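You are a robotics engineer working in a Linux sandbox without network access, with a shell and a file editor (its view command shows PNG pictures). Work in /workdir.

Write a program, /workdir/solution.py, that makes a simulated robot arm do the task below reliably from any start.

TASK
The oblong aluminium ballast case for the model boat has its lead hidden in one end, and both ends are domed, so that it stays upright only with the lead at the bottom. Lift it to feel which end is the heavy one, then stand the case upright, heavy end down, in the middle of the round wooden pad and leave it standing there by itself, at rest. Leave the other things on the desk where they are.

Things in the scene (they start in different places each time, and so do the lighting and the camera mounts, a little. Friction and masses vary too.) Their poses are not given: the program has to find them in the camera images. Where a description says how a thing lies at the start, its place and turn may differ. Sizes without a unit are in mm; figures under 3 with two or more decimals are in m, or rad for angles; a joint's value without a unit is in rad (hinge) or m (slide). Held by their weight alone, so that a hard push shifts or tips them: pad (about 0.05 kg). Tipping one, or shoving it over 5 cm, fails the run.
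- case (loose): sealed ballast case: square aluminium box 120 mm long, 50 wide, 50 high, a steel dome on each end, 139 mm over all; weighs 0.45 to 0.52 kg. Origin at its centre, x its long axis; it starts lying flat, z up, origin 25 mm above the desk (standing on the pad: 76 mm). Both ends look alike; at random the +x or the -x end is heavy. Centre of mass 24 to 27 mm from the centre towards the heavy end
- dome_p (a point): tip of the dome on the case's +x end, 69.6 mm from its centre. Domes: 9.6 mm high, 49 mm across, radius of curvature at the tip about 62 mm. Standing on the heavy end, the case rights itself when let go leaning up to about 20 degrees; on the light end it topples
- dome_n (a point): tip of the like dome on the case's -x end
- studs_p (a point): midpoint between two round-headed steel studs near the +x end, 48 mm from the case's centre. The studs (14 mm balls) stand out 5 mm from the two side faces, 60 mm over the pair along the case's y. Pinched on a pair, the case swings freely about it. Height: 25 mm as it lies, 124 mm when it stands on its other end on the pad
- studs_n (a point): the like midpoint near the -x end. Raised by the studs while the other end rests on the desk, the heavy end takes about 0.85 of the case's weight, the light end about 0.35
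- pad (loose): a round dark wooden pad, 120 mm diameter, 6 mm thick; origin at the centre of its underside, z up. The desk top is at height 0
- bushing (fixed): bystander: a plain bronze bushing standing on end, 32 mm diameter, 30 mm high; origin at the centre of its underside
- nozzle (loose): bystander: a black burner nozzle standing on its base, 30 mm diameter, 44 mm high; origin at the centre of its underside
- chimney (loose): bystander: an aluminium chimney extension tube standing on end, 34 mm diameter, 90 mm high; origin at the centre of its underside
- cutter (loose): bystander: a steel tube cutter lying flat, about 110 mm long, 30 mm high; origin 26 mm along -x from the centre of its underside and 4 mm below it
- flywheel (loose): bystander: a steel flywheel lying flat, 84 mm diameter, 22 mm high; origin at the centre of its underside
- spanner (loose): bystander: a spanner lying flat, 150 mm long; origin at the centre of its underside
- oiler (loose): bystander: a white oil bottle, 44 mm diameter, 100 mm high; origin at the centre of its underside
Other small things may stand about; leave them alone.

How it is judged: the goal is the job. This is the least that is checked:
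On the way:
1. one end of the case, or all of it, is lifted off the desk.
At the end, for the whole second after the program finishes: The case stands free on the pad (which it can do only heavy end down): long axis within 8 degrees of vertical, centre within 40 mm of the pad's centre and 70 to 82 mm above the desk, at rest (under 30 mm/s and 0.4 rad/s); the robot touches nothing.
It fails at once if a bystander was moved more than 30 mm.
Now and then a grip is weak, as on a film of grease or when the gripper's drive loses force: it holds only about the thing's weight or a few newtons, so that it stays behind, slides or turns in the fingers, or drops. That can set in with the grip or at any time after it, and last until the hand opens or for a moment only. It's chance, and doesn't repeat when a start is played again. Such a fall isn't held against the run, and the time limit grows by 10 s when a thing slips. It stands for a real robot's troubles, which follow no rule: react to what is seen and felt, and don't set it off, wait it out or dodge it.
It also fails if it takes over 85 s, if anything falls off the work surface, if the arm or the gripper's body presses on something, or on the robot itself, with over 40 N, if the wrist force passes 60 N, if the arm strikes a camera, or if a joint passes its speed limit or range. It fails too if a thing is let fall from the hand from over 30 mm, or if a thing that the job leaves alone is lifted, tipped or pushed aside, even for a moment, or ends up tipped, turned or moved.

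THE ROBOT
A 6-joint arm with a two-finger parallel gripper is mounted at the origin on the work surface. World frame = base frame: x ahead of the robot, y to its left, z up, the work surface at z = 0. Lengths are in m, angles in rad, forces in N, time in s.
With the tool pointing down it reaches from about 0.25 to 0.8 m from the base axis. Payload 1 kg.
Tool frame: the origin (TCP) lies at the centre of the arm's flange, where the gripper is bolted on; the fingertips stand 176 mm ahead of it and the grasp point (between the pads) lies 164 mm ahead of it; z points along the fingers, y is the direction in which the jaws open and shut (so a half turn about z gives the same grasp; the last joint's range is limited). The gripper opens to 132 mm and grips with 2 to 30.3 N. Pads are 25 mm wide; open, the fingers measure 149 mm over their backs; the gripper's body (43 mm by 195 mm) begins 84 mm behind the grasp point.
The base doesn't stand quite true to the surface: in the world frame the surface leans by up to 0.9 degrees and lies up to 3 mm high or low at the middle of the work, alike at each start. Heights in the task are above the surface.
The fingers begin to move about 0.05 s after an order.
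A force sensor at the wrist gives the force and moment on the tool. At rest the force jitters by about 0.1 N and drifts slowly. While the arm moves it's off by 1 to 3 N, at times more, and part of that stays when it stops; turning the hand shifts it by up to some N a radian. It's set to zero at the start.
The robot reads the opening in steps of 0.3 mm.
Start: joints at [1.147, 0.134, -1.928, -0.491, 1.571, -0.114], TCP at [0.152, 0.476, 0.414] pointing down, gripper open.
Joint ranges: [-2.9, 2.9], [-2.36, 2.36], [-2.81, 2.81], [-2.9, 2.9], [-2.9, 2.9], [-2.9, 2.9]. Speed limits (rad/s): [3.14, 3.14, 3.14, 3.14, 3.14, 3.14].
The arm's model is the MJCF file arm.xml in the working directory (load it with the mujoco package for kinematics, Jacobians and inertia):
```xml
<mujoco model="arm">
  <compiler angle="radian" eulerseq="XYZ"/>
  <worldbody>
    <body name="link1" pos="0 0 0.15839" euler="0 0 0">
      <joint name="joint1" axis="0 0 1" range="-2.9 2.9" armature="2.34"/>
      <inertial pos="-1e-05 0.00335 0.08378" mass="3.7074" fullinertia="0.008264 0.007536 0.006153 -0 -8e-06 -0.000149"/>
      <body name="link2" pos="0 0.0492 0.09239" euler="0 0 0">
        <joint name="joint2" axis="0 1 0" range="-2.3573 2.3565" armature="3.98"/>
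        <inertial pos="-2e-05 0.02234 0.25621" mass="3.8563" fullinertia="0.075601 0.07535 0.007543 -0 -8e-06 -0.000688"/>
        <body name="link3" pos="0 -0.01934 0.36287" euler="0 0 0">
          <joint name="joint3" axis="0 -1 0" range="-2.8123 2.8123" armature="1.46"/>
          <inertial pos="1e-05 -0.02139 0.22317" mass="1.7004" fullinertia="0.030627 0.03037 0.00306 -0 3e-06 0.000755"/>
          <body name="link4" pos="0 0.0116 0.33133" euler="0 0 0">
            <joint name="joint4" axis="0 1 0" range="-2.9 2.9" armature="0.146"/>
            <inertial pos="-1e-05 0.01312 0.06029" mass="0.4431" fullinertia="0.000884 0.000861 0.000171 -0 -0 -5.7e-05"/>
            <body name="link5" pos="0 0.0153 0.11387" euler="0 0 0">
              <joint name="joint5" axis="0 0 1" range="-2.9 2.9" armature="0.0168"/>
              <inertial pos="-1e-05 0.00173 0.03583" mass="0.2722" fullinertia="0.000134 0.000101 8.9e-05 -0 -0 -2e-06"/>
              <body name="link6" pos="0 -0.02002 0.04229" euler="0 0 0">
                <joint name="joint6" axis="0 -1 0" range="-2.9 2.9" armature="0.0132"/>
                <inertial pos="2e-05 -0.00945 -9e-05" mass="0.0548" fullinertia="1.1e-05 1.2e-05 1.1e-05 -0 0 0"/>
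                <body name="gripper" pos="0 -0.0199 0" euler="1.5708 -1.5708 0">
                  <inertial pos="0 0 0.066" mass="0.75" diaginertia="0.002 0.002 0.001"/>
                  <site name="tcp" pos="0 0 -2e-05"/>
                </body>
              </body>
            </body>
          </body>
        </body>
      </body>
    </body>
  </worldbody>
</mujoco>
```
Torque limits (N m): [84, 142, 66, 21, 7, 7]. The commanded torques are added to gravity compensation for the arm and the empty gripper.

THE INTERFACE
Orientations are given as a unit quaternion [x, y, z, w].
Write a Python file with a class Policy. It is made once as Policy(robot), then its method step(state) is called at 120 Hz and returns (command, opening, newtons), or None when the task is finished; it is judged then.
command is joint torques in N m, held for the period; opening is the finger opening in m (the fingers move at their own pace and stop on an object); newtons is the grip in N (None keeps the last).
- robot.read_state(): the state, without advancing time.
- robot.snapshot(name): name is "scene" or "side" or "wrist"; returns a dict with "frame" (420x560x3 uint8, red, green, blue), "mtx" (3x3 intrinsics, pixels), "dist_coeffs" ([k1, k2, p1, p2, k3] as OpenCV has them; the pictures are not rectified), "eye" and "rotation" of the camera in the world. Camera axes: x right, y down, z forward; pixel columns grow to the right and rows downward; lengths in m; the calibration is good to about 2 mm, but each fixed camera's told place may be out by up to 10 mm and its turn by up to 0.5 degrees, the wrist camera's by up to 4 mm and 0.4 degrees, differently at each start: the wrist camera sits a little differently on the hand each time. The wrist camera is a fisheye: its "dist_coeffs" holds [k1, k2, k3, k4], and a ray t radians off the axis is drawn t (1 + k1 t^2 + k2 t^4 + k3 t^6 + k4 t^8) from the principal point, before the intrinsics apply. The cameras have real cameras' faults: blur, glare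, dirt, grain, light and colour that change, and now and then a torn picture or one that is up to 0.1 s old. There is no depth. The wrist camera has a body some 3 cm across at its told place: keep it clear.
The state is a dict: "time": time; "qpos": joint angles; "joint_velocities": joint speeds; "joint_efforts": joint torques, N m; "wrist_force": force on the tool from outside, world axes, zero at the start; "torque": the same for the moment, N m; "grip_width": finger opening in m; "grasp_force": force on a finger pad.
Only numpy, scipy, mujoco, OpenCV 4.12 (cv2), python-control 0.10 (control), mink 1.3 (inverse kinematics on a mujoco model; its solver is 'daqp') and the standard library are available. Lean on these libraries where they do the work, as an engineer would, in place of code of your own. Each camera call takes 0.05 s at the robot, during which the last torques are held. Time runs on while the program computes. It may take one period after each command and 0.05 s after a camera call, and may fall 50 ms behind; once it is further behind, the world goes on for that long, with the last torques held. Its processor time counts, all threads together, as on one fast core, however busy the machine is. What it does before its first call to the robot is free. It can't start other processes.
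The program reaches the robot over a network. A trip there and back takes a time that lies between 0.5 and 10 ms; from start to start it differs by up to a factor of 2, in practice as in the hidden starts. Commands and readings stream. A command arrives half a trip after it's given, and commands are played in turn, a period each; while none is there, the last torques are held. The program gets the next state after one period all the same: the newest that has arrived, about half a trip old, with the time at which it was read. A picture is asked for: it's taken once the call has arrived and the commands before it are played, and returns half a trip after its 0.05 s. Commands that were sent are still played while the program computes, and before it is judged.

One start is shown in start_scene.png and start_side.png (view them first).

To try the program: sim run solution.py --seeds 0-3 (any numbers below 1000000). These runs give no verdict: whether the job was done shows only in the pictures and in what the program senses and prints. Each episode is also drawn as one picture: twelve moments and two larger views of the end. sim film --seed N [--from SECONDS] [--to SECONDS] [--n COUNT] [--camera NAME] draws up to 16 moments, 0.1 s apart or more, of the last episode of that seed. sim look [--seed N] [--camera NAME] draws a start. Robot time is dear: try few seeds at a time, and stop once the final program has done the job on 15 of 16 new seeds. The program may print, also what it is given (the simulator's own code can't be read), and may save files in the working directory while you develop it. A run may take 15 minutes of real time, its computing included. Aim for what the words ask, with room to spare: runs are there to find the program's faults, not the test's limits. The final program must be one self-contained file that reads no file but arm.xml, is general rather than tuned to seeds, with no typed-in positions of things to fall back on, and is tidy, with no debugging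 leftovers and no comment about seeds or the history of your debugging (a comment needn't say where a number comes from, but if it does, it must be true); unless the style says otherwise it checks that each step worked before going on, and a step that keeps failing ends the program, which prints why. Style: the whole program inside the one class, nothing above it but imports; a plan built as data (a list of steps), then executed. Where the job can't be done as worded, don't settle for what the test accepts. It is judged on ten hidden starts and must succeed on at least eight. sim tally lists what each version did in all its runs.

View /workdir/start_scene.png

View /workdir/start_side.png

```bash
cd /workdir; ls -la; cat arm.xml; sim --help; nproc; python -V
```

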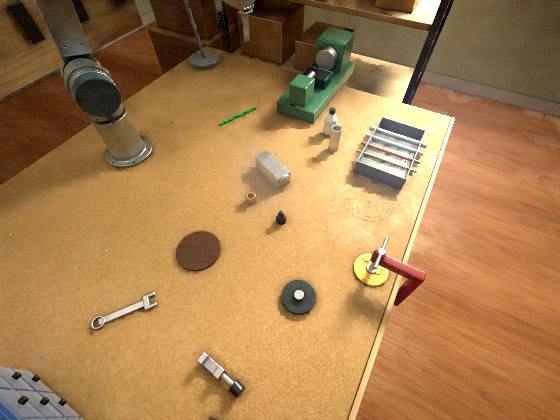

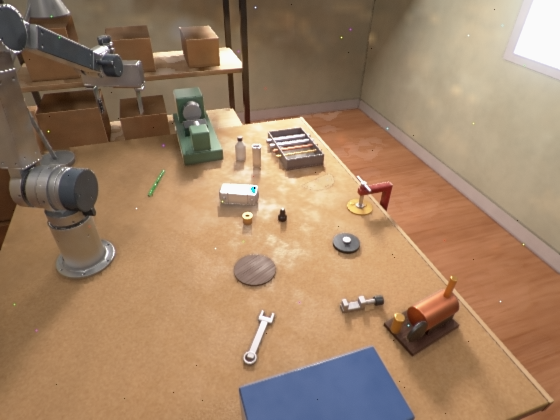

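```text
total 720
drwxr-xr-x  3 agent agent   4096 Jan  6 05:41 .
drwxr-xr-x 23 root  root    4096 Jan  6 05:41 ..
-rw-r--r--  1 agent agent   2075 Jan  1  1970 arm.xml
drwxr-xr-x  2 agent agent   4096 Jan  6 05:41 pics
-rw-r--r--  1 agent agent 433582 Jan  1  1970 start_scene.png
-rw-r--r--  1 agent agent 286627 Jan  1  1970 start_side.png
<mujoco model="arm">
  <compiler angle="radian" eulerseq="XYZ"/>
  <worldbody>
    <body name="link1" pos="0 0 0.15839" euler="0 0 0">
      <joint name="joint1" axis="0 0 1" range="-2.9 2.9" armature="2.34"/>
      <inertial pos="-1e-05 0.00335 0.08378" mass="3.7074" fullinertia="0.008264 0.007536 0.006153 -0 -8e-06 -0.000149"/>
      <body name="link2" pos="0 0.0492 0.09239" euler="0 0 0">
        <joint name="joint2" axis="0 1 0" range="-2.3573 2.3565" armature="3.98"/>
        <inertial pos="-2e-05 0.02234 0.25621" mass="3.8563" fullinertia="0.075601 0.07535 0.007543 -0 -8e-06 -0.000688"/>
        <body name="link3" pos="0 -0.01934 0.36287" euler="0 0 0">
          <joint name="joint3" axis="0 -1 0" range="-2.8123 2.8123" armature="1.46"/>
          <inertial pos="1e-05 -0.02139 0.22317" mass="1.7004" fullinertia="0.030627 0.03037 0.00306 -0 3e-06 0.000755"/>
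          <body name="link4" pos="0 0.0116 0.33133" euler="0 0 0">
            <joint name="joint4" axis="0 1 0" range="-2.9 2.9" armature="0.146"/>
            <inertial pos="-1e-05 0.01312 0.06029" mass="0.4431" fullinertia="0.000884 0.000861 0.000171 -0 -0 -5.7e-05"/>
            <body name="link5" pos="0 0.0153 0.11387" euler="0 0 0">
              <joint name="joint5" axis="0 0 1" range="-2.9 2.9" armature="0.0168"/>
              <inertial pos="-1e-05 0.00173 0.03583" mass="0.2722" fullinertia="0.000134 0.000101 8.9e-05 -0 -0 -2e-06"/>
              <body name="link6" pos="0 -0.02002 0.04229" euler="0 0 0">
                <joint name="joint6" axis="0 -1 0" range="-2.9 2.9" armature="0.0132"/>
                <inertial pos="2e-05 -0.00945 -9e-05" mass="0.0548" fullinertia="1.1e-05 1.2e-05 1.1e-05 -0 0 0"/>
                <body name="gripper" pos="0 -0.0199 0" euler="1.5708 -1.5708 0">
                  <inertial pos="0 0 0.066" mass="0.75" diaginertia="0.002 0.002 0.001"/>
                  <site name="tcp" pos="0 0 -2e-05"/>
                </body>
              </body>
            </body>
          </body>
        </body>
      </body>
    </body>
  </worldbody>
</mujoco>usage: sim [-h] {run,look,film,tally} ...

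positional arguments:
  {run,look,film,tally}

options:
  -h, --help            show this help message and exit
4
Python 3.13.15
```

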